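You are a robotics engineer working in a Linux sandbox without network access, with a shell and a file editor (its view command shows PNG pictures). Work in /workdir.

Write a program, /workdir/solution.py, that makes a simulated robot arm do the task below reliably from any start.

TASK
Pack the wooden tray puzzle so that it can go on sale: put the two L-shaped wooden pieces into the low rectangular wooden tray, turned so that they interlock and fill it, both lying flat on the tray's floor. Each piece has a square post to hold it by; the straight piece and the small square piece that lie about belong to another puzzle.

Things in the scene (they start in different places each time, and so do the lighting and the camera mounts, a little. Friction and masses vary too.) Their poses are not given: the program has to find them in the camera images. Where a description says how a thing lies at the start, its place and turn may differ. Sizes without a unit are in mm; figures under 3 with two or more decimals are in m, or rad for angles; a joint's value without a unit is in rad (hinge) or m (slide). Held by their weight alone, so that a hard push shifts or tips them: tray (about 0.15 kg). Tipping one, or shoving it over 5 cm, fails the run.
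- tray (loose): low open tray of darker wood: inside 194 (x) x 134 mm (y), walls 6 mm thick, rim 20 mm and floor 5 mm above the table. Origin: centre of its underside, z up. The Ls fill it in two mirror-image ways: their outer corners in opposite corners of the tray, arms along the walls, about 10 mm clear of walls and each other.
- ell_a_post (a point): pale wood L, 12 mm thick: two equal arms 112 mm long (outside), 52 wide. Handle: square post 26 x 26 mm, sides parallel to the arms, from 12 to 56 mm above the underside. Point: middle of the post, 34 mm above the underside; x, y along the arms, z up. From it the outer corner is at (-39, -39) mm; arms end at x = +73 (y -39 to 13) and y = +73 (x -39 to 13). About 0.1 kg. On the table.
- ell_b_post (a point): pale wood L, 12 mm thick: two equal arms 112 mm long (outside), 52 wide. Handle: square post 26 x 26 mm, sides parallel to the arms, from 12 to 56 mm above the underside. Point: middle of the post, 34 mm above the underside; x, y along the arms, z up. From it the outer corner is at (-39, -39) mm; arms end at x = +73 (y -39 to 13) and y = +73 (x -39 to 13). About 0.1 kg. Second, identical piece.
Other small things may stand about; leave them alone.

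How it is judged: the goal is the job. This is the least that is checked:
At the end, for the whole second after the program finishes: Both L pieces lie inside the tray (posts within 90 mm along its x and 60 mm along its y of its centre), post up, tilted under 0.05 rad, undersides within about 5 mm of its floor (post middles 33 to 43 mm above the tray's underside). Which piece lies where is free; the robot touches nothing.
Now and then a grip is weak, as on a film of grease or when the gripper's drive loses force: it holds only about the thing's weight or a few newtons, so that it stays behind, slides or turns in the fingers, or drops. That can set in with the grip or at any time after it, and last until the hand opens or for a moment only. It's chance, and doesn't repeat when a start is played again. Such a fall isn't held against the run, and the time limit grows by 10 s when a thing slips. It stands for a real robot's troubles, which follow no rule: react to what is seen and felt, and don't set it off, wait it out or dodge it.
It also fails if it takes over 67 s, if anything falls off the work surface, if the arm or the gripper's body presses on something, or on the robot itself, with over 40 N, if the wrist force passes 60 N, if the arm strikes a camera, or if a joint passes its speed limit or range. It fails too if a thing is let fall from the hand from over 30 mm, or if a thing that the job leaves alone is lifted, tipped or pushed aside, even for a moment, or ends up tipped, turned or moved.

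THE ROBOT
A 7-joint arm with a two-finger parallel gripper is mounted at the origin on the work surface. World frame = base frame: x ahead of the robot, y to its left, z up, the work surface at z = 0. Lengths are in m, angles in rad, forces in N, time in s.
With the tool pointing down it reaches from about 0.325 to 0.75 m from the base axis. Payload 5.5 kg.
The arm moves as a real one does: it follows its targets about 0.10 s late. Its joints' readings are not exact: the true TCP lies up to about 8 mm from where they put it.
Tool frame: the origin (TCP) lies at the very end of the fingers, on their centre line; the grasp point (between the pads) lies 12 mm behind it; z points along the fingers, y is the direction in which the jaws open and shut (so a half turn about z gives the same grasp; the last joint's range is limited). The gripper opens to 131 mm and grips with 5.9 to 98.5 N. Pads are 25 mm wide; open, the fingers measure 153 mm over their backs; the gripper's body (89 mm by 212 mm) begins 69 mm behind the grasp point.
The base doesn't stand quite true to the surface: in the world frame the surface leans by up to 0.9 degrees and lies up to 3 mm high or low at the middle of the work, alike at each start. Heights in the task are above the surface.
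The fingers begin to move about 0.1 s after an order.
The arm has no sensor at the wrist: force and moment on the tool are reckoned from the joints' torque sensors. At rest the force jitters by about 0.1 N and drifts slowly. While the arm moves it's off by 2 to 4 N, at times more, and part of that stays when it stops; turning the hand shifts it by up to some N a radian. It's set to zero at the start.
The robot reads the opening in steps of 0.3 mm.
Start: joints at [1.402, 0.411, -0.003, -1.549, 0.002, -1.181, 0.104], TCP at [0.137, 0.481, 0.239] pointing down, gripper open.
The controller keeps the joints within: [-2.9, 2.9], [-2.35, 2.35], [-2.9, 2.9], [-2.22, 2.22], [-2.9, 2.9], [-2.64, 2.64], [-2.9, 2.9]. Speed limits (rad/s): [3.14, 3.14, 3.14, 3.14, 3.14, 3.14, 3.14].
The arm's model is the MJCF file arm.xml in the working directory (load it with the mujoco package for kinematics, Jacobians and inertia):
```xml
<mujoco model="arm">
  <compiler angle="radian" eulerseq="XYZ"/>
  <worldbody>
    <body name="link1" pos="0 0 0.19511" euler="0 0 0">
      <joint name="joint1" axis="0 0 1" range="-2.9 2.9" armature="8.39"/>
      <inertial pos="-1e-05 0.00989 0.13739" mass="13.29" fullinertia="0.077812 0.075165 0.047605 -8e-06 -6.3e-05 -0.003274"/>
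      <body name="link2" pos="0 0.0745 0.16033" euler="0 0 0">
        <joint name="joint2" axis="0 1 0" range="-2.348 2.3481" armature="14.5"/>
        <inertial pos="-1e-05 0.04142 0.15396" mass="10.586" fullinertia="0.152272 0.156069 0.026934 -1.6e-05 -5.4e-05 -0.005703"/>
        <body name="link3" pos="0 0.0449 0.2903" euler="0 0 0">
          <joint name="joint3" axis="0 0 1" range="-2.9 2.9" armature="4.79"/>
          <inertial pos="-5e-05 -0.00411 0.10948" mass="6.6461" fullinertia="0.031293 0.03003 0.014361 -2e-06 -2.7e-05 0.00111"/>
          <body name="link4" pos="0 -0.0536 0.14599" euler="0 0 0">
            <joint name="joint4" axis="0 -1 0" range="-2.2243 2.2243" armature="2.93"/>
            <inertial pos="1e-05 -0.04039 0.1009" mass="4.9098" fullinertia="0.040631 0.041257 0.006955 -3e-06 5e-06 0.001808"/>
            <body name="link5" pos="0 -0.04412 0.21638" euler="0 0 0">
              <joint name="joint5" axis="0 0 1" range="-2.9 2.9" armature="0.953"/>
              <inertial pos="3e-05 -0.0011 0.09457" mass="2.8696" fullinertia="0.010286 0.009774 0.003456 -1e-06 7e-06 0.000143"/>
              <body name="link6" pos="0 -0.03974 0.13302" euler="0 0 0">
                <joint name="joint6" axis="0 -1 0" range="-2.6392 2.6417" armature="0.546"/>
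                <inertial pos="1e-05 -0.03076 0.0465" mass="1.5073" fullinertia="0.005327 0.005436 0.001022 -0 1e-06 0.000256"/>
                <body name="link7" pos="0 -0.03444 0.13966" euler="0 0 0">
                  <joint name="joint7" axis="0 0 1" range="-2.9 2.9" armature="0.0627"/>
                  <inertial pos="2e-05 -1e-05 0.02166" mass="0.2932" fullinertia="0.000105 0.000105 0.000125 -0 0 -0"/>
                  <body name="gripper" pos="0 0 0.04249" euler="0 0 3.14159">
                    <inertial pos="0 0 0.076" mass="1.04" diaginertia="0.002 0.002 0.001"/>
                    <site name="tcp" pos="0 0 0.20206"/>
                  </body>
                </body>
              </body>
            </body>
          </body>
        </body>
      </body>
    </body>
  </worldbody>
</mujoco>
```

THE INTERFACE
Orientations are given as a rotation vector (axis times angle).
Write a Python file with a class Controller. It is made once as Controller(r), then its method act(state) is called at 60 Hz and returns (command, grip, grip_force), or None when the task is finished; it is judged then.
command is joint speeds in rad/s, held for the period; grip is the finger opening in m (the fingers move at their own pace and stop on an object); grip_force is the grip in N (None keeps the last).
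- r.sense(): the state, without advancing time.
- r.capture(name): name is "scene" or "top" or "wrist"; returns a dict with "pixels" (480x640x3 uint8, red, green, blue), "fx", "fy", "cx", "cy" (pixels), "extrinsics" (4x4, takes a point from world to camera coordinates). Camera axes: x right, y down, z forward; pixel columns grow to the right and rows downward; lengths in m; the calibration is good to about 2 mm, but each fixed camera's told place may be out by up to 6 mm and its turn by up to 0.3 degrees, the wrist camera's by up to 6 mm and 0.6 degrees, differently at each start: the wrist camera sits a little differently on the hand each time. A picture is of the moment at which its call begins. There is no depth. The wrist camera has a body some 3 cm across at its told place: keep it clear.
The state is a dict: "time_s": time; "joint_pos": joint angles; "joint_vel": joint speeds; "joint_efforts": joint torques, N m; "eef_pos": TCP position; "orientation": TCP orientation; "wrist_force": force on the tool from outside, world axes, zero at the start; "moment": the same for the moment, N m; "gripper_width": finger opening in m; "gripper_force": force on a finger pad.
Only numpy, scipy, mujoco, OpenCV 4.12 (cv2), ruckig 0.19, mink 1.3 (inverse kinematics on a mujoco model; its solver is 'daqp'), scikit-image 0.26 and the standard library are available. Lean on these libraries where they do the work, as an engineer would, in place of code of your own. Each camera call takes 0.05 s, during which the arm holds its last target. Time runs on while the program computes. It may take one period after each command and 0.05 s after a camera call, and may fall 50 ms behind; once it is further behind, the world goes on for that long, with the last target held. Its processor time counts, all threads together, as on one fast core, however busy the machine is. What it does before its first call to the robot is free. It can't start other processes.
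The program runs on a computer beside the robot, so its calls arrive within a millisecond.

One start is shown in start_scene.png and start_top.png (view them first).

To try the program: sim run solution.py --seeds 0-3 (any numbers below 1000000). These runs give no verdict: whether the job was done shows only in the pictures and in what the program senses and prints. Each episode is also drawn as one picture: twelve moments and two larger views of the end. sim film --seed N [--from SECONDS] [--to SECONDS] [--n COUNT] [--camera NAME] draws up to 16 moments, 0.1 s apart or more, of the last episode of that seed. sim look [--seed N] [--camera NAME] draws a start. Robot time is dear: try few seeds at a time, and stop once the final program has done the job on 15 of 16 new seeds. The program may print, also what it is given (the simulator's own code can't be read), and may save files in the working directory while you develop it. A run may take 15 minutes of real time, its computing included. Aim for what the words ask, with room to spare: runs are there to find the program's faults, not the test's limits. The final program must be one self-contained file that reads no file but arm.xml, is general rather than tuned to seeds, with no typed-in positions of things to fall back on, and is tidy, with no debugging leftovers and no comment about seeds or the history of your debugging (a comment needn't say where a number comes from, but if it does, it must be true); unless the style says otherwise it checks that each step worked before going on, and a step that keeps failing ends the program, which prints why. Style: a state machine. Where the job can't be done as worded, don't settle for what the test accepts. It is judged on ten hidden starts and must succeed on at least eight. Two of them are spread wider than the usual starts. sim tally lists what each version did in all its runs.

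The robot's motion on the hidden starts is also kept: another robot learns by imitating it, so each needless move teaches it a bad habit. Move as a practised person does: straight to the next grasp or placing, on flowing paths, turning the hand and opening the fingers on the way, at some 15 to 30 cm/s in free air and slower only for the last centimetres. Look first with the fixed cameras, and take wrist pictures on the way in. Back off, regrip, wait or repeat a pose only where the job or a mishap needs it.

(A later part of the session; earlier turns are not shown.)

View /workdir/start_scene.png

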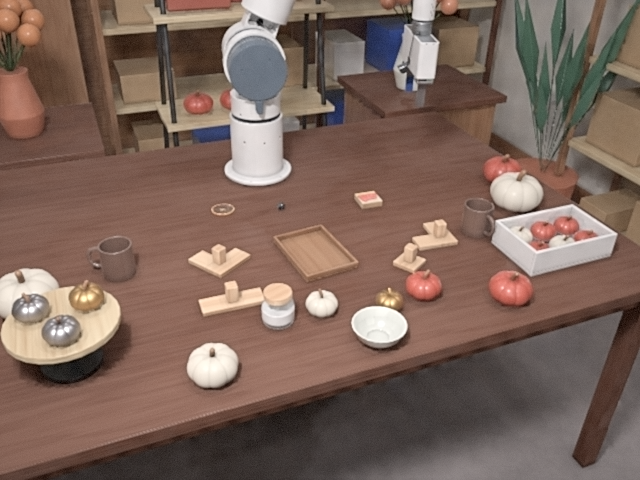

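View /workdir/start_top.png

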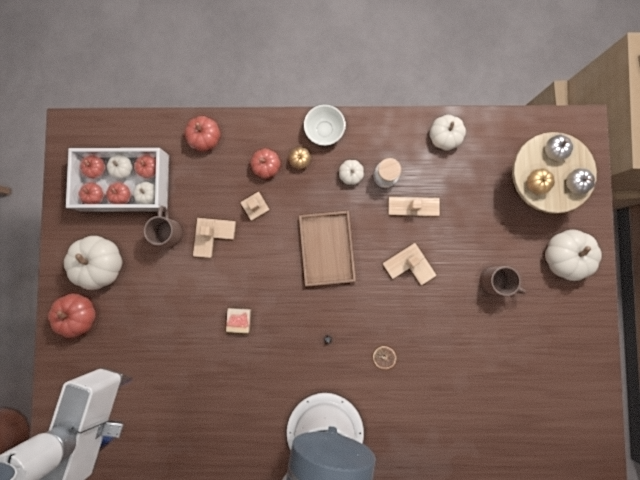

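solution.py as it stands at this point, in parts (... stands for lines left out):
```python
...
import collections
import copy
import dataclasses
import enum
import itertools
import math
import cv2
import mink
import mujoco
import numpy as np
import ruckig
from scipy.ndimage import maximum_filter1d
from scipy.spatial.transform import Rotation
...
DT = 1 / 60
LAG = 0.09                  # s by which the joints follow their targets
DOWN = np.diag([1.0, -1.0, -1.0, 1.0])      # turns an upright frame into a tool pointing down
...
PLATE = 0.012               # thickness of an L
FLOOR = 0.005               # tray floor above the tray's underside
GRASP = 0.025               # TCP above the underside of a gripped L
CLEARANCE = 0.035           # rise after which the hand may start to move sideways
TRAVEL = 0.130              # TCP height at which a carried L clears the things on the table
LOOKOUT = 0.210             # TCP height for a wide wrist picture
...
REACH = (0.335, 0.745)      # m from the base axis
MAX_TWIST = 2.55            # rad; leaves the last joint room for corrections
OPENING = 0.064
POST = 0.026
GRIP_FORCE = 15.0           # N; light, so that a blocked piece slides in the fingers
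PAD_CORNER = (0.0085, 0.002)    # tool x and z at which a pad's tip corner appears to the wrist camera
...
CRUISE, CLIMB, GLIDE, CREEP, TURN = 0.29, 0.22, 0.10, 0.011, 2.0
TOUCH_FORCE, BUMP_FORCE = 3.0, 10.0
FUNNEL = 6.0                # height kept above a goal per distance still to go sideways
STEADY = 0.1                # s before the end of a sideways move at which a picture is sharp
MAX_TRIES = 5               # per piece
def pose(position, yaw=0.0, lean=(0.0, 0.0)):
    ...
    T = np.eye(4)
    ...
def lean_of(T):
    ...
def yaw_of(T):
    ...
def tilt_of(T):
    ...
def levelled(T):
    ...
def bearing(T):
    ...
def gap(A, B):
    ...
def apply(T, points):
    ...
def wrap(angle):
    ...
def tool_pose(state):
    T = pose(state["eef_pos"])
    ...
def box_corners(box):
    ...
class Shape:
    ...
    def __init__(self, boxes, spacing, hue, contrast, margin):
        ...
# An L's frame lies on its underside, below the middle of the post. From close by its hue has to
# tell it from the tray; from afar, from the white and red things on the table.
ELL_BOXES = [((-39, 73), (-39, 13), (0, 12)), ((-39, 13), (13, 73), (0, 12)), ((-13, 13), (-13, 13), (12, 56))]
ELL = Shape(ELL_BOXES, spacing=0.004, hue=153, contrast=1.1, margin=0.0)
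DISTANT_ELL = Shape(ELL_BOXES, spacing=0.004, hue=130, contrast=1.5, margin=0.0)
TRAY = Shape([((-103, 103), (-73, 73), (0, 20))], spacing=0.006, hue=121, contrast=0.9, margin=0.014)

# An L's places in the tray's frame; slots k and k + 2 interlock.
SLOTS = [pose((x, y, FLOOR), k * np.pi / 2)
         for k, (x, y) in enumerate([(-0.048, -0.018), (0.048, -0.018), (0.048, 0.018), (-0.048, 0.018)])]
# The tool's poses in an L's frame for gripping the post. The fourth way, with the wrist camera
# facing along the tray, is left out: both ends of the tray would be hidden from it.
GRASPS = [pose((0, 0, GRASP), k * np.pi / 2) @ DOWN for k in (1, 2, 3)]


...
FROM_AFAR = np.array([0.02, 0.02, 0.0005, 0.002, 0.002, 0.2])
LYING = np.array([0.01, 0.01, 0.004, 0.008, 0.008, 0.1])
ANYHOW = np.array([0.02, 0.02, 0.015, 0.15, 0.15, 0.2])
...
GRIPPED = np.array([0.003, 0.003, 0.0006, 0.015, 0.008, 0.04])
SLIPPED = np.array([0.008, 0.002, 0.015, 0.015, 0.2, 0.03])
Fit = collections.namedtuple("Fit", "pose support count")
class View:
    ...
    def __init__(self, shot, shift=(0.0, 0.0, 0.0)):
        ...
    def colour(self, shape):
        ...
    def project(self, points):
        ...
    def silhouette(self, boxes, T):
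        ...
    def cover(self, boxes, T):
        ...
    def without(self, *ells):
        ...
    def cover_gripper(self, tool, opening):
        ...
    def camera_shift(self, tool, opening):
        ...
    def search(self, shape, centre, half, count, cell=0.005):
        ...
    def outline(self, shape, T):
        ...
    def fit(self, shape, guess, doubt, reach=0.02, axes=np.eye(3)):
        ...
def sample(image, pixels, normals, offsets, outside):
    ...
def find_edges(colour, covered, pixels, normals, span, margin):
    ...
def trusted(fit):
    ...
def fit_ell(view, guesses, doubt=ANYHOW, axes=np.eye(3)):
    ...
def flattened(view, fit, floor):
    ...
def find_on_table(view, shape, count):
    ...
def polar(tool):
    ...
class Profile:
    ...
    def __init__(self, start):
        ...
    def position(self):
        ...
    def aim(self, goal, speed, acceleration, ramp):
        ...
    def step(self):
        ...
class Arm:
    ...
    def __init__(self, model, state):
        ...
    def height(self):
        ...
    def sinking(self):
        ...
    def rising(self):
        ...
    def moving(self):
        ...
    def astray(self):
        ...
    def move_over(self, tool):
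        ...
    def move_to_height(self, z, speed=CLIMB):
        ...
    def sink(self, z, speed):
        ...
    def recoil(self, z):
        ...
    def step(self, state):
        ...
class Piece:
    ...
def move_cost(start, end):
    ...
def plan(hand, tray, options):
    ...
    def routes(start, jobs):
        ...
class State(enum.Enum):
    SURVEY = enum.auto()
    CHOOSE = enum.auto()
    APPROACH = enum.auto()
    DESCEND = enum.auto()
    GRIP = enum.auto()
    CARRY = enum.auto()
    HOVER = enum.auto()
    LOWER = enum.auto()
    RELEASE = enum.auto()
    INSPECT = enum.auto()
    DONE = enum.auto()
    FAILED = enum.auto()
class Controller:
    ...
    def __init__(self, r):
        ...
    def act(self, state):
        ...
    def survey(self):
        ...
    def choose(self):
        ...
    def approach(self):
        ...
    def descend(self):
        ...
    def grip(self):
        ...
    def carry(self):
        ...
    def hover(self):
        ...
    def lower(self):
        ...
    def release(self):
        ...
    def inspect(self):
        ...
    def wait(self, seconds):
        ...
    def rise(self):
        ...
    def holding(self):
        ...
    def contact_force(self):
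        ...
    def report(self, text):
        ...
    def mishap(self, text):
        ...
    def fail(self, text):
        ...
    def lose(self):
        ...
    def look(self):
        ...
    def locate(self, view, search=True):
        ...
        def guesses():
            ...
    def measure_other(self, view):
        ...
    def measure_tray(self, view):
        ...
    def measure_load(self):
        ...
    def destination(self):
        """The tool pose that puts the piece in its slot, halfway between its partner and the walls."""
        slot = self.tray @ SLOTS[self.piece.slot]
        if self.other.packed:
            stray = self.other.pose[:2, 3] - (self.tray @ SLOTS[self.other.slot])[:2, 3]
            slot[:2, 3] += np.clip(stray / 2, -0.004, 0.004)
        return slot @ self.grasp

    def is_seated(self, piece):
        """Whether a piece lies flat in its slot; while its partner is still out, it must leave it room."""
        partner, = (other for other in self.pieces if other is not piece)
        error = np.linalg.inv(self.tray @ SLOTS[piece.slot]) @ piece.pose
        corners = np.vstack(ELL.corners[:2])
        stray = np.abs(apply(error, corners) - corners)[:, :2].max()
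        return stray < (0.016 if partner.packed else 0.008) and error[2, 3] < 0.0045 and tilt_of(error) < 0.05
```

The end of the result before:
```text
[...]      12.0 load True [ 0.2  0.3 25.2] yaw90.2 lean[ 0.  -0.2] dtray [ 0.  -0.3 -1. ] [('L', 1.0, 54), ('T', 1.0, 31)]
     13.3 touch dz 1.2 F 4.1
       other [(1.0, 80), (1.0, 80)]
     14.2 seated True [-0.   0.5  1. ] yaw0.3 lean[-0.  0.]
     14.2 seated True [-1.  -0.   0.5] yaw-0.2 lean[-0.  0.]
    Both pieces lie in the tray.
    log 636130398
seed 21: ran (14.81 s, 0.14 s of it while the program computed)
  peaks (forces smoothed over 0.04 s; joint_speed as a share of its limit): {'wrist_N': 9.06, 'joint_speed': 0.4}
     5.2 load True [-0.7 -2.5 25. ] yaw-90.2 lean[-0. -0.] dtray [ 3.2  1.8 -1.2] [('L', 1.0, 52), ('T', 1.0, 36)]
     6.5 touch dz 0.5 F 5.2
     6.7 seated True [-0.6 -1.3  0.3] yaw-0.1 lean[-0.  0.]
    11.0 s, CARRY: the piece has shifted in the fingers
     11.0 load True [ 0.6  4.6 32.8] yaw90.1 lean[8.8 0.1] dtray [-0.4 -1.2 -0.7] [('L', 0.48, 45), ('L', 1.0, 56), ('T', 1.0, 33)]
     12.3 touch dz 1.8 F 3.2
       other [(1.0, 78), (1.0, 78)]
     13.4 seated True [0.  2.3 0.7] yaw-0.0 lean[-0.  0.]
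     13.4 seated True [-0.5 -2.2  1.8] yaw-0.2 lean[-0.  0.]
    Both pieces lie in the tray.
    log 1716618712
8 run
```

```bash
cd /workdir; cat > inj_bias.py <<'E'
_dest=_C.destination
def _bd(s):
    T=_dest(s)
    if s.piece.tries==1:
        off=np.array([-0.004,-0.017,0]) if not s.other.packed else np.array([0.018,0.012,0])
        T[:3,3]+=(s.tray@SLOTS[s.piece.slot])[:3,:3]@off
    return T
_C.destination=_bd
E
cat > inj_drop.py <<'E'
_act=_C.act
def _a(s,st):
    o=_act(s,st)
    if o is None: return o
    if not hasattr(s,'_k'): s._k={}
    if s.state==State.CARRY and s.piece.tries==1 and id(s.piece) not in s._k and not s.arm.rising and gap(s.arm.T,s.destination())<0.06: s._k[id(s.piece)]=st['time_s']
    if s.piece is not None and 0<=st['time_s']-s._k.get(id(s.piece),-9)<0.1: o=(o[0],0.034,o[2])
    return o
_C.act=_a
E
cat solution.py hook.py inj_bias.py > devb.py; cat solution.py hook.py inj_drop.py > devd.py; sim run devb.py --seeds 22-23 | grep -v -e printed;  sim run devd.py --seeds 24-25 | grep -v -e printed
```

```text
seed 22: ran (27.52 s, 0.16 s of it while the program computed)
  peaks (forces smoothed over 0.04 s; joint_speed as a share of its limit): {'wrist_N': 27.97, 'joint_speed': 0.34}
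     4.6 load True [-0.8 -2.2 24.9] yaw-90.5 lean[0.  0.2] dtray [ 2.5  3.8 -0.2] [('L', 1.0, 53), ('T', 1.0, 54)]
    5.3 s, LOWER: the piece met something above the floor; lining it up again
    5.7 s, CARRY: the piece has shifted in the fingers
     5.7 load False [-0.6 -0.7 23.5] yaw-90.6 lean[6.6 0.1] dtray [0. 0. 0.] [('L', 0.78, 54), ('L', 1.0, 54), ('T', 0.0, 0)]
    5.7 s, HOVER: no clear view of the piece and the tray; looking again
     6.5 load True [-0.6 -0.9 23.5] yaw-90.6 lean[6.6 0.1] dtray [-3.  -1.5  0.1] [('L', 0.97, 53), ('T', 1.0, 60)]
     7.6 touch dz 9.3 F 25.9
     7.8 seated False [ -0.7 -20.6  11.4] yaw0.3 lean[-6.7  0.3]
       other [(0.0, 0), (0.0, 0)]
     8.8 seated False [ -0.5 -18.9  10.9] yaw0.1 lean[-8.7  1.1]
     11.1 load True [-0.8 -0.5 25.2] yaw-90.8 lean[-0.  -0.3] dtray [ 0.4 -0.1  0.8] [('L', 1.0, 53), ('T', 1.0, 54)]
     12.4 touch dz 1.1 F 4.1
     12.6 seated True [0.7 0.2 0.2] yaw-0.3 lean[-0.  0.]
     18.2 load True [ 0.7  1.2 25. ] yaw89.7 lean[0.  0.1] dtray [-0.4 -0.3 -1. ] [('L', 1.0, 41), ('T', 0.93, 61)]
    18.9 s, LOWER: the piece met something above the floor; lining it up again
     19.3 load True [-0.5  0.8 25. ] yaw89.7 lean[-0.   0.1] dtray [-0.1 -0.1 -0.1] [('L', 1.0, 40), ('T', 0.96, 69)]
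     20.7 touch dz 12.4 F 18.4
       other [(1.0, 50), (1.0, 50)]
     21.8 seated False [14.3 11.7  8.9] yaw0.2 lean[ 5.6 -6.3]
     21.8 seated True [ 0.4 -2.3  0.2] yaw-0.3 lean[-0.  0.]
     24.0 load True [ 0.4  1.9 25. ] yaw90.0 lean[-0.   0.1] dtray [-0.3  0.2 -0.3] [('L', 1.0, 45), ('T', 1.0, 56)]
     25.2 touch dz 2.9 F 4.3
       other [(1.0, 105), (0.99, 106)]
     26.1 seated True [-1.7  2.   2.8] yaw0.2 lean[-0.  0.]
     26.1 seated True [ 1.2 -3.   1.9] yaw0.0 lean[-0.  0.]
    Both pieces lie in the tray.
    log 3969445849
seed 23: ran (36.36 s, 0.21 s of it while the program computed)
  peaks (forces smoothed over 0.04 s; joint_speed as a share of its limit): {'wrist_N': 22.3, 'joint_speed': 0.63}
    5.2 s, CARRY: the piece has shifted in the fingers
     5.2 load True [ 0.6  1.  32. ] yaw90.3 lean[0.7 0. ] dtray [ 0.6  2.1 -0.9] [('L', 0.59, 66), ('L', 1.0, 68), ('T', 1.0, 32)]
    6.0 s, LOWER: the piece met something above the floor; lining it up again
    6.5 s, CARRY: the piece has shifted in the fingers
     6.5 load True [ 0.8  3.2 31.8] yaw90.4 lean[9.6 0.2] dtray [ 0.   0.1 -0.2] [('L', 0.48, 68), ('L', 1.0, 62), ('T', 1.0, 39)]
     7.5 touch dz 9.2 F 21.0
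     7.7 seated False [ -6.6 -18.7   9.8] yaw0.3 lean[-7.7 -0.2]
       other [(1.0, 16), (1.0, 16)]
     8.7 seated False [ -7.  -20.   11.7] yaw-0.0 lean[-8.6 -0.4]
     11.1 load True [ 0.8 -0.5 24.7] yaw90.5 lean[-0.1  0.2] dtray [-0.2 -0.9 -0.1] [('L', 1.0, 68), ('T', 1.0, 31)]
     12.5 touch dz -0.4 F 3.6
     12.6 seated True [ 0.7  0.  -0. ] yaw0.0 lean[-0.  0.]
     16.9 load True [-1.1  0.5 25. ] yaw-179.8 lean[-0. -0.] dtray [3.4 2.6 0.5] [('L', 1.0, 32), ('T', 1.0, 76)]
    17.3 s, LOWER: the piece met something above the floor; lining it up again
     17.7 load True [-1.6 -1.  25. ] yaw-179.6 lean[-0. -0.] dtray [-0.9 -0.7 -0.3] [('L', 1.0, 32), ('T', 1.0, 67)]
     19.1 touch dz 13.5 F 11.6
       other [(0.48, 54), (1.0, 72), (1.0, 73)]
     20.2 seated False [21.2  9.8 12. ] yaw0.4 lean[-0.5 -4.8]
     20.2 seated False [  0.5 -10.    0.1] yaw0.1 lean[-0.  0.]
     22.5 load True [-1.4 -1.6 25. ] yaw-179.3 lean[-0. -0.] dtray [0.4 1.1 0.1] [('L', 1.0, 35), ('T', 1.0, 61)]
     23.8 touch dz 1.0 F 4.0
     24.0 seated True [ 0.7 -3.   0.3] yaw0.9 lean[-0.  0.]
     27.1 load True [ 0.8  1.  25.2] yaw90.5 lean[ 0.  -0.1] dtray [-1.2 -4.4 -0.2] [('L', 1.0, 60), ('T', 1.0, 32)]
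    28.0 s, LOWER: the piece met something above the floor; lining it up again
     28.5 load True [-0.4 -0.  25.1] yaw90.0 lean[0.  0.2] dtray [-0.  -0.1 -0.2] [('L', 1.0, 58), ('T', 1.0, 48)]
     29.5 touch dz 10.9 F 12.5
       other [(1.0, 89), (1.0, 89)]
     30.6 seated False [-0.6 15.6  9.7] yaw0.7 lean[-0.  0.]
     30.6 seated True [ 0.5 -3.1  1. ] yaw0.7 lean[-0.  0.]
     32.9 load True [ 1.1  2.4 25.2] yaw90.4 lean[-0.  -0.2] dtray [-0.2 -0.8 -0.1] [('L', 1.0, 58), ('T', 1.0, 33)]
     34.0 touch dz 3.2 F 3.3
       other [(1.0, 80), (1.0, 80)]
     35.0 seated True [-0.3  1.3  0.4] yaw-0.0 lean[-0.  0.]
     35.0 seated True [ 0.6 -2.6  0.9] yaw0.7 lean[-0.  0.]
    Both pieces lie in the tray.
    log 941874422
seed 22 drawn, picture: /workdir/pics/film_45_22.png
seed 23 drawn, picture: /workdir/pics/film_45_23.png
2 run
seed 24: ran (16.27 s, 0.15 s of it while the program computed)
  peaks (forces smoothed over 0.04 s; joint_speed as a share of its limit): {'wrist_N': 3.91, 'joint_speed': 0.26}
    4.1 s, CARRY: the piece slipped out of the fingers
       other [(0.0, 0), (0.0, 0)]
     5.3 seated False [-11.9  -7.8   9.6] yaw1.3 lean[-0.  0.]
     7.7 load True [ 1.5  1.  25.1] yaw90.5 lean[ 0.  -0.1] dtray [-0.   0.5 -0.7] [('L', 0.96, 63), ('T', 1.0, 29)]
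     8.9 touch dz 2.2 F 3.2
     9.1 seated True [-0.8  1.3  0.7] yaw0.4 lean[-0.  0.]
    13.6 s, CARRY: the piece slipped out of the fingers
       other [(1.0, 30), (1.0, 30)]
     14.9 seated True [-0.9  0.7  1.1] yaw-3.0 lean[-0.  0.]
     14.9 seated True [-0.8  1.3  0.7] yaw0.4 lean[-0.  0.]
    Both pieces lie in the tray.
    log 1794301726
seed 25: ran (16.58 s, 0.15 s of it while the program computed)
  peaks (forces smoothed over 0.04 s; joint_speed as a share of its limit): {'wrist_N': 19.77, 'joint_speed': 0.57}
    5.4 s, CARRY: the piece slipped out of the fingers
       other [(0.0, 0), (0.0, 0)]
     6.7 seated False [ -3.  -19.6  10.8] yaw-2.6 lean[-8.8  1.5]
     9.1 load True [ 0.  -1.3 24.7] yaw-90.2 lean[0.  0.4] dtray [-0.2 -0.5  0.1] [('L', 1.0, 54), ('T', 1.0, 54)]
     10.5 touch dz -1.4 F 11.4
     10.7 seated True [ 0.8 -0.1  0.4] yaw-0.0 lean[-0.  0.]
    14.5 s, CARRY: the piece slipped out of the fingers
       other [(1.0, 86), (1.0, 86)]
     15.2 seated True [3.  0.4 0. ] yaw3.9 lean[-0.  0.]
     15.2 seated True [ 0.7 -0.7  0.9] yaw-0.1 lean[-0.  0.]
    Both pieces lie in the tray.
    log 3820920454
seed 24 drawn, picture: /workdir/pics/film_47_24.png
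seed 25 drawn, picture: /workdir/pics/film_47_25.png
2 run
```

```bash
cd /workdir; python - <<'E'
s=open('solution.py').read()
def rep(a,b):
    global s
    assert s.count(a)==1,(s.count(a),a)
    s=s.replace(a,b)
s=s[:s.index("    def is_seated")]+'''    def is_seated(self, piece):
        """Whether a piece lies flat in its slot, and either leaves its partner room or is clear of it."""
        partner, = (other for other in self.pieces if other is not piece)
        error = np.linalg.inv(self.tray @ SLOTS[piece.slot]) @ piece.pose
        if error[2, 3] > 0.0045 or tilt_of(error) > 0.05:
            return False
        stray = np.abs(apply(error, ELL.points) - ELL.points)[:, :2].max()
        if stray < 0.008 and not partner.packed:
            return True
        in_tray = apply(np.linalg.inv(self.tray) @ piece.pose, ELL.points)[:, :2]
        in_partner = apply(np.linalg.inv(partner.pose) @ piece.pose, ELL.points)[:, :2]
        overlap = max(np.minimum(in_partner - box.min(0)[:2], box.max(0)[:2] - in_partner).min(1).max()
                      for box in ELL.corners)
        return partner.packed and stray < 0.02 and max(overlap, (np.abs(in_tray) - TRAY_INSIDE).max()) < 0.002
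'''
rep("\n# An L's places in","TRAY_INSIDE = (0.097, 0.067)        # half the length and width between the walls\n\n# An L's places in")
open('solution.py','w').write(s)
E
python - <<'E'
import pickle,numpy as np
D=pickle.load(open('/workdir/data/r_192259460.pkl','rb'))
t=np.array([x[0]['time_s'] for x in D['ticks']]);p=np.array([x[0]['eef_pos'] for x in D['ticks']])
for i in range(2,len(t)-2,4):
    v=(p[i+2]-p[i-2])/(t[i+2]-t[i-2]); st=D['ticks'][i][0]
    print(f"{t[i]:5.2f} {D['ticks'][i][4][6:]:9} z{p[i,2]*1e3:4.0f} vxy{np.hypot(*v[:2])*100:4.0f} vz{v[2]*100:4.0f} w7 {st['joint_vel'][6]:4.1f} g{st['gripper_width']*1e3:4.0f} "+'#'*int(np.linalg.norm(v)*100))
E
```

View /workdir/pics/film_47_24.png

```text
 0.30 APPROACH  z 236 vxy   0 vz   0 w7  0.0 g 131 
 0.37 APPROACH  z 236 vxy   0 vz   0 w7 -0.0 g 131 
 0.43 APPROACH  z 236 vxy   1 vz  -0 w7 -0.0 g 126 #
 0.50 APPROACH  z 236 vxy   7 vz  -1 w7 -0.2 g 113 ######
 0.57 APPROACH  z 234 vxy  11 vz  -7 w7 -0.3 g  98 #############
 0.63 APPROACH  z 227 vxy  17 vz -12 w7 -0.5 g  82 ####################
 0.70 APPROACH  z 219 vxy  22 vz -11 w7 -0.6 g  69 ########################
 0.77 APPROACH  z 212 vxy  26 vz -11 w7 -0.7 g  65 ############################
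 0.83 APPROACH  z 205 vxy  28 vz -10 w7 -0.8 g  64 #############################
 0.90 APPROACH  z 198 vxy  28 vz -10 w7 -0.8 g  64 #############################
 0.97 APPROACH  z 192 vxy  28 vz -10 w7 -0.8 g  64 #############################
 1.03 APPROACH  z 185 vxy  28 vz -10 w7 -0.8 g  64 #############################
 1.10 APPROACH  z 179 vxy  28 vz -10 w7 -0.8 g  64 #############################
 1.17 APPROACH  z 172 vxy  28 vz -10 w7 -0.8 g  64 #############################
 1.23 APPROACH  z 166 vxy  28 vz -10 w7 -0.8 g  64 #############################
 1.30 APPROACH  z 159 vxy  28 vz -10 w7 -0.8 g  64 ##############################
 1.37 APPROACH  z 153 vxy  28 vz -10 w7 -0.8 g  64 ##############################
 1.43 APPROACH  z 146 vxy  27 vz -10 w7 -0.7 g  64 ############################
 1.50 APPROACH  z 139 vxy  23 vz  -9 w7 -0.6 g  64 ########################
 1.57 APPROACH  z 133 vxy  16 vz  -8 w7 -0.4 g  64 ##################
 1.63 DESCEND   z 129 vxy   8 vz  -7 w7 -0.3 g  64 ##########
 1.75 DESCEND   z 120 vxy   0 vz  -6 w7 -0.1 g  64 #####
 1.82 DESCEND   z 116 vxy   3 vz  -9 w7 -0.0 g  64 #########
 1.88 DESCEND   z 107 vxy   0 vz -17 w7 -0.0 g  64 ################
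 1.95 DESCEND   z  94 vxy   1 vz -21 w7 -0.0 g  64 #####################
 2.02 DESCEND   z  79 vxy   3 vz -23 w7 -0.0 g  64 ######################
 2.08 DESCEND   z  64 vxy   3 vz -22 w7 -0.0 g  64 ######################
 2.15 DESCEND   z  49 vxy   1 vz -22 w7 -0.0 g  64 #####################
 2.22 GRIP      z  36 vxy   2 vz -18 w7 -0.0 g  64 ##################
 2.28 GRIP      z  26 vxy   1 vz -11 w7 -0.0 g  64 ###########
 2.35 GRIP      z  21 vxy   1 vz  -3 w7  0.0 g  61 ###
 2.42 GRIP      z  21 vxy   2 vz   1 w7  0.0 g  50 ##
 2.48 GRIP      z  21 vxy   1 vz  -1 w7  0.0 g  35 
 2.55 GRIP      z  21 vxy   1 vz   0 w7 -0.0 g  26 
 2.62 CARRY     z  21 vxy   1 vz  -0 w7  0.0 g  26 
 2.68 CARRY     z  21 vxy   0 vz   0 w7 -0.0 g  26 
 2.75 CARRY     z  21 vxy   1 vz   2 w7 -0.0 g  26 ##
 2.82 CARRY     z  24 vxy   5 vz  10 w7  0.0 g  26 ##########
 2.88 CARRY     z  34 vxy   2 vz  18 w7  0.0 g  26 ##################
 2.95 CARRY     z  48 vxy   3 vz  23 w7 -0.0 g  26 #######################
 3.02 CARRY     z  64 vxy   2 vz  24 w7 -0.0 g  26 #######################
 3.08 CARRY     z  80 vxy   2 vz  23 w7  0.0 g  26 ######################
 3.15 CARRY     z  94 vxy   7 vz  22 w7  0.2 g  26 #######################
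 3.22 CARRY     z 109 vxy  13 vz  20 w7  0.3 g  26 ########################
 3.28 CARRY     z 121 vxy  19 vz  15 w7  0.4 g  26 ########################
 3.35 CARRY     z 128 vxy  25 vz   6 w7  0.5 g  26 #########################
 3.42 CARRY     z 130 vxy  29 vz   1 w7  0.5 g  26 ############################
 3.48 CARRY     z 129 vxy  29 vz  -0 w7  0.5 g  26 #############################
 3.55 CARRY     z 130 vxy  29 vz   0 w7  0.6 g  26 #############################
 3.62 CARRY     z 130 vxy  29 vz  -0 w7  0.6 g  26 ############################
 3.68 CARRY     z 129 vxy  29 vz   0 w7  0.6 g  26 ############################
 3.75 CARRY     z 130 vxy  29 vz  -0 w7  0.6 g  26 ############################
 3.82 CARRY     z 130 vxy  29 vz   0 w7  0.6 g  26 ############################
 3.88 CARRY     z 130 vxy  29 vz   1 w7  0.6 g  26 ############################
 3.95 CARRY     z 130 vxy  29 vz   0 w7  0.6 g  26 ############################
 4.02 CARRY     z 130 vxy  29 vz  -0 w7  0.6 g  26 ############################
 4.08 CARRY     z 130 vxy  29 vz  -0 w7  0.6 g  26 ############################
 4.15 CARRY     z 130 vxy  29 vz  -0 w7  0.6 g  26 ############################
 4.22 CARRY     z 130 vxy  28 vz  -0 w7  0.6 g  26 ############################
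 4.28 CARRY     z 130 vxy  29 vz  -0 w7  0.6 g  26 ############################
 4.35 CARRY     z 130 vxy  29 vz  -0 w7  0.6 g  26 ############################
 4.42 CARRY     z 130 vxy  29 vz  -0 w7  0.6 g  26 ############################
 4.48 CARRY     z 130 vxy  29 vz  -0 w7  0.6 g  26 ############################
 4.55 CARRY     z 130 vxy  27 vz  -0 w7  0.5 g  26 ###########################
 4.62 CARRY     z 130 vxy  24 vz  -0 w7  0.4 g  26 #######################
 4.68 CARRY     z 130 vxy  18 vz   0 w7  0.3 g  26 ##################
 4.75 CARRY     z 130 vxy   9 vz  -1 w7  0.2 g  26 #########
 4.87 LOWER     z 128 vxy   2 vz  -2 w7  0.1 g  26 ##
 4.93 LOWER     z 125 vxy   3 vz  -9 w7  0.0 g  26 #########
 5.00 LOWER     z 116 vxy   0 vz -19 w7  0.0 g  26 ##################
 5.07 LOWER     z 101 vxy   1 vz -23 w7  0.0 g  26 ######################
 5.13 LOWER     z  86 vxy   1 vz -23 w7  0.0 g  26 #######################
 5.20 LOWER     z  71 vxy   1 vz -22 w7 -0.0 g  26 #####################
 5.27 LOWER     z  57 vxy   2 vz -17 w7 -0.0 g  26 #################
 5.33 LOWER     z  48 vxy   1 vz -10 w7  0.0 g  26 ##########
 5.40 LOWER     z  44 vxy   1 vz  -5 w7  0.0 g  26 ####
 5.47 LOWER     z  41 vxy   2 vz  -4 w7  0.0 g  26 ####
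 5.53 LOWER     z  38 vxy   1 vz  -5 w7 -0.0 g  26 #####
 5.60 LOWER     z  34 vxy   1 vz  -4 w7  0.0 g  26 ###
 5.67 LOWER     z  33 vxy   1 vz  -2 w7  0.0 g  26 #
 5.73 LOWER     z  32 vxy   0 vz  -2 w7  0.0 g  26 ##
 5.80 LOWER     z  30 vxy   0 vz  -2 w7  0.0 g  26 #
 5.87 LOWER     z  29 vxy   0 vz  -1 w7  0.0 g  26 #
 5.93 LOWER     z  29 vxy   0 vz  -1 w7  0.0 g  26 #
 6.00 LOWER     z  28 vxy   1 vz  -1 w7 -0.0 g  26 #
 6.07 RELEASE   z  27 vxy   0 vz  -1 w7  0.0 g  26 
 6.13 RELEASE   z  27 vxy   0 vz  -0 w7  0.0 g  26 
 6.20 RELEASE   z  27 vxy   0 vz  -1 w7 -0.0 g  29 
 6.32 APPROACH  z  27 vxy   0 vz   0 w7 -0.0 g  51 
 6.38 APPROACH  z  26 vxy   0 vz  -0 w7 -0.0 g  61 
 6.45 APPROACH  z  26 vxy   0 vz   0 w7  0.0 g  63 
 6.52 APPROACH  z  27 vxy   6 vz   3 w7  0.0 g  64 ######
 6.58 APPROACH  z  32 vxy   4 vz  14 w7  0.0 g  64 ##############
 6.65 APPROACH  z  45 vxy   2 vz  22 w7  0.0 g  64 #####################
 6.72 APPROACH  z  60 vxy   2 vz  24 w7  0.0 g  64 #######################
 6.78 APPROACH  z  76 vxy   1 vz  23 w7  0.1 g  64 ######################
 6.85 APPROACH  z  91 vxy   2 vz  22 w7  0.1 g  64 ######################
 6.92 APPROACH  z 105 vxy  10 vz  21 w7  0.1 g  64 ######################
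 6.98 APPROACH  z 117 vxy  16 vz  16 w7  0.1 g  64 ######################
 7.05 APPROACH  z 125 vxy  22 vz   8 w7  0.1 g  64 #######################
 7.12 APPROACH  z 128 vxy  27 vz   1 w7  0.1 g  64 ###########################
 7.18 APPROACH  z 128 vxy  29 vz  -0 w7  0.1 g  64 #############################
 7.25 APPROACH  z 128 vxy  29 vz   1 w7  0.1 g  64 #############################
 7.32 APPROACH  z 128 vxy  29 vz  -0 w7  0.1 g  64 ############################
 7.38 APPROACH  z 128 vxy  29 vz   0 w7  0.1 g  64 ############################
 7.45 APPROACH  z 129 vxy  29 vz   0 w7  0.1 g  64 ############################
 7.52 APPROACH  z 129 vxy  28 vz   0 w7  0.1 g  64 ############################
 7.58 APPROACH  z 129 vxy  26 vz   0 w7  0.1 g  64 #########################
 7.65 APPROACH  z 129 vxy  20 vz   0 w7  0.1 g  64 ####################
 7.72 APPROACH  z 129 vxy  14 vz   0 w7  0.1 g  64 #############
 7.83 DESCEND   z 127 vxy   8 vz  -3 w7  0.0 g  64 ########
 7.90 DESCEND   z 123 vxy   2 vz  -6 w7  0.1 g  64 ######
 7.97 DESCEND   z 117 vxy   1 vz -13 w7  0.0 g  64 ############
 8.03 DESCEND   z 106 vxy   1 vz -19 w7  0.0 g  64 ###################
 8.10 DESCEND   z  92 vxy   2 vz -22 w7  0.0 g  64 ######################
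 8.17 DESCEND   z  77 vxy   2 vz -23 w7  0.0 g  64 ######################
 8.23 DESCEND   z  62 vxy   0 vz -22 w7  0.0 g  64 ######################
 8.30 DESCEND   z  47 vxy   1 vz -21 w7  0.0 g  64 #####################
 8.37 GRIP      z  35 vxy   2 vz -16 w7  0.0 g  64 ################
 8.43 GRIP      z  26 vxy   1 vz  -9 w7 -0.0 g  64 ########
 8.50 GRIP      z  23 vxy   2 vz  -1 w7  0.0 g  59 ##
 8.57 GRIP      z  23 vxy   2 vz   1 w7  0.0 g  46 ##
 8.63 GRIP      z  23 vxy   1 vz  -1 w7  0.0 g  31 #
 8.70 GRIP      z  23 vxy   0 vz   0 w7  0.0 g  26 
 8.77 CARRY     z  23 vxy   0 vz  -0 w7  0.0 g  26 
 8.83 CARRY     z  23 vxy   0 vz  -0 w7  0.0 g  26 
 8.90 CARRY     z  23 vxy   3 vz   3 w7 -0.0 g  26 ###
 8.97 CARRY     z  28 vxy   5 vz  12 w7 -0.0 g  26 ############
 9.03 CARRY     z  39 vxy   0 vz  20 w7  0.0 g  26 ####################
 9.10 CARRY     z  54 vxy   3 vz  24 w7 -0.0 g  26 #######################
 9.17 CARRY     z  69 vxy   0 vz  23 w7 -0.1 g  26 ######################
 9.23 CARRY     z  84 vxy   4 vz  22 w7 -0.3 g  26 ######################
 9.30 CARRY     z  99 vxy   8 vz  23 w7 -0.6 g  26 ########################
 9.37 CARRY     z 114 vxy  16 vz  21 w7 -1.0 g  26 ##########################
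 9.43 CARRY     z 125 vxy  24 vz  12 w7 -1.4 g  26 ##########################
 9.50 CARRY     z 131 vxy  28 vz   4 w7 -1.7 g  26 ############################
 9.57 CARRY     z 132 vxy  29 vz  -0 w7 -1.8 g  26 #############################
 9.63 CARRY     z 131 vxy  27 vz  -1 w7 -1.9 g  26 ###########################
 9.70 CARRY     z 131 vxy  27 vz  -0 w7 -1.9 g  26 ##########################
 9.77 CARRY     z 131 vxy  26 vz   0 w7 -1.9 g  26 ##########################
 9.83 CARRY     z 131 vxy  25 vz   0 w7 -1.9 g  26 #########################
 9.90 CARRY     z 131 vxy  25 vz   0 w7 -1.9 g  26 #########################
 9.97 CARRY     z 131 vxy  25 vz   0 w7 -1.9 g  26 #########################
10.03 CARRY     z 131 vxy  25 vz   0 w7 -1.9 g  26 ########################
10.10 CARRY     z 131 vxy  24 vz   0 w7 -1.7 g  26 ########################
10.17 CARRY     z 131 vxy  23 vz   0 w7 -1.5 g  26 ######################
10.23 CARRY     z 131 vxy  19 vz  -0 w7 -1.1 g  26 ##################
10.30 CARRY     z 131 vxy  11 vz  -2 w7 -0.8 g  26 ###########
10.42 LOWER     z 128 vxy   2 vz  -3 w7 -0.2 g  26 ####
10.48 LOWER     z 126 vxy   5 vz  -5 w7 -0.1 g  26 #######
10.55 LOWER     z 118 vxy   2 vz -17 w7 -0.1 g  26 ################
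10.62 LOWER     z 105 vxy   2 vz -22 w7 -0.1 g  26 #####################
10.68 LOWER     z  90 vxy   1 vz -23 w7 -0.1 g  26 #######################
10.75 LOWER     z  74 vxy   0 vz -22 w7 -0.0 g  26 ######################
10.82 LOWER     z  60 vxy   1 vz -19 w7 -0.0 g  26 ##################
10.88 LOWER     z  50 vxy   1 vz -12 w7 -0.0 g  26 ###########
10.95 LOWER     z  44 vxy   0 vz  -5 w7 -0.0 g  26 #####
11.02 LOWER     z  42 vxy   2 vz  -2 w7 -0.0 g  26 ##
11.08 LOWER     z  40 vxy   1 vz  -4 w7 -0.0 g  26 ####
11.15 LOWER     z  37 vxy   2 vz  -5 w7 -0.0 g  26 #####
11.22 LOWER     z  34 vxy   2 vz  -3 w7 -0.0 g  26 ###
11.28 LOWER     z  33 vxy   1 vz  -2 w7 -0.0 g  26 #
11.35 LOWER     z  32 vxy   0 vz  -2 w7 -0.0 g  26 #
11.42 LOWER     z  31 vxy   0 vz  -1 w7 -0.0 g  26 #
11.48 LOWER     z  30 vxy   0 vz  -1 w7  0.0 g  26 #
11.55 LOWER     z  29 vxy   0 vz  -1 w7 -0.0 g  26 #
11.62 LOWER     z  28 vxy   0 vz  -1 w7 -0.0 g  26 
11.68 RELEASE   z  28 vxy   0 vz  -1 w7  0.0 g  26 
11.75 RELEASE   z  27 vxy   0 vz  -0 w7 -0.0 g  27 
11.82 INSPECT   z  27 vxy   0 vz   0 w7 -0.0 g  37 
11.88 INSPECT   z  27 vxy   0 vz  -0 w7 -0.0 g  52 
11.95 INSPECT   z  27 vxy   1 vz   0 w7 -0.0 g  61 
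12.02 INSPECT   z  28 vxy   7 vz   4 w7 -0.0 g  63 ########
12.08 INSPECT   z  34 vxy   4 vz  14 w7 -0.0 g  64 ##############
12.15 INSPECT   z  46 vxy   2 vz  21 w7 -0.0 g  64 #####################
12.22 INSPECT   z  61 vxy   2 vz  23 w7  0.0 g  64 #######################
12.28 INSPECT   z  76 vxy   2 vz  23 w7  0.0 g  64 ######################
12.35 INSPECT   z  91 vxy   1 vz  22 w7 -0.0 g  64 ######################
12.42 INSPECT   z 106 vxy   1 vz  20 w7 -0.0 g  64 ####################
12.48 INSPECT   z 118 vxy   1 vz  15 w7  0.0 g  64 ###############
```

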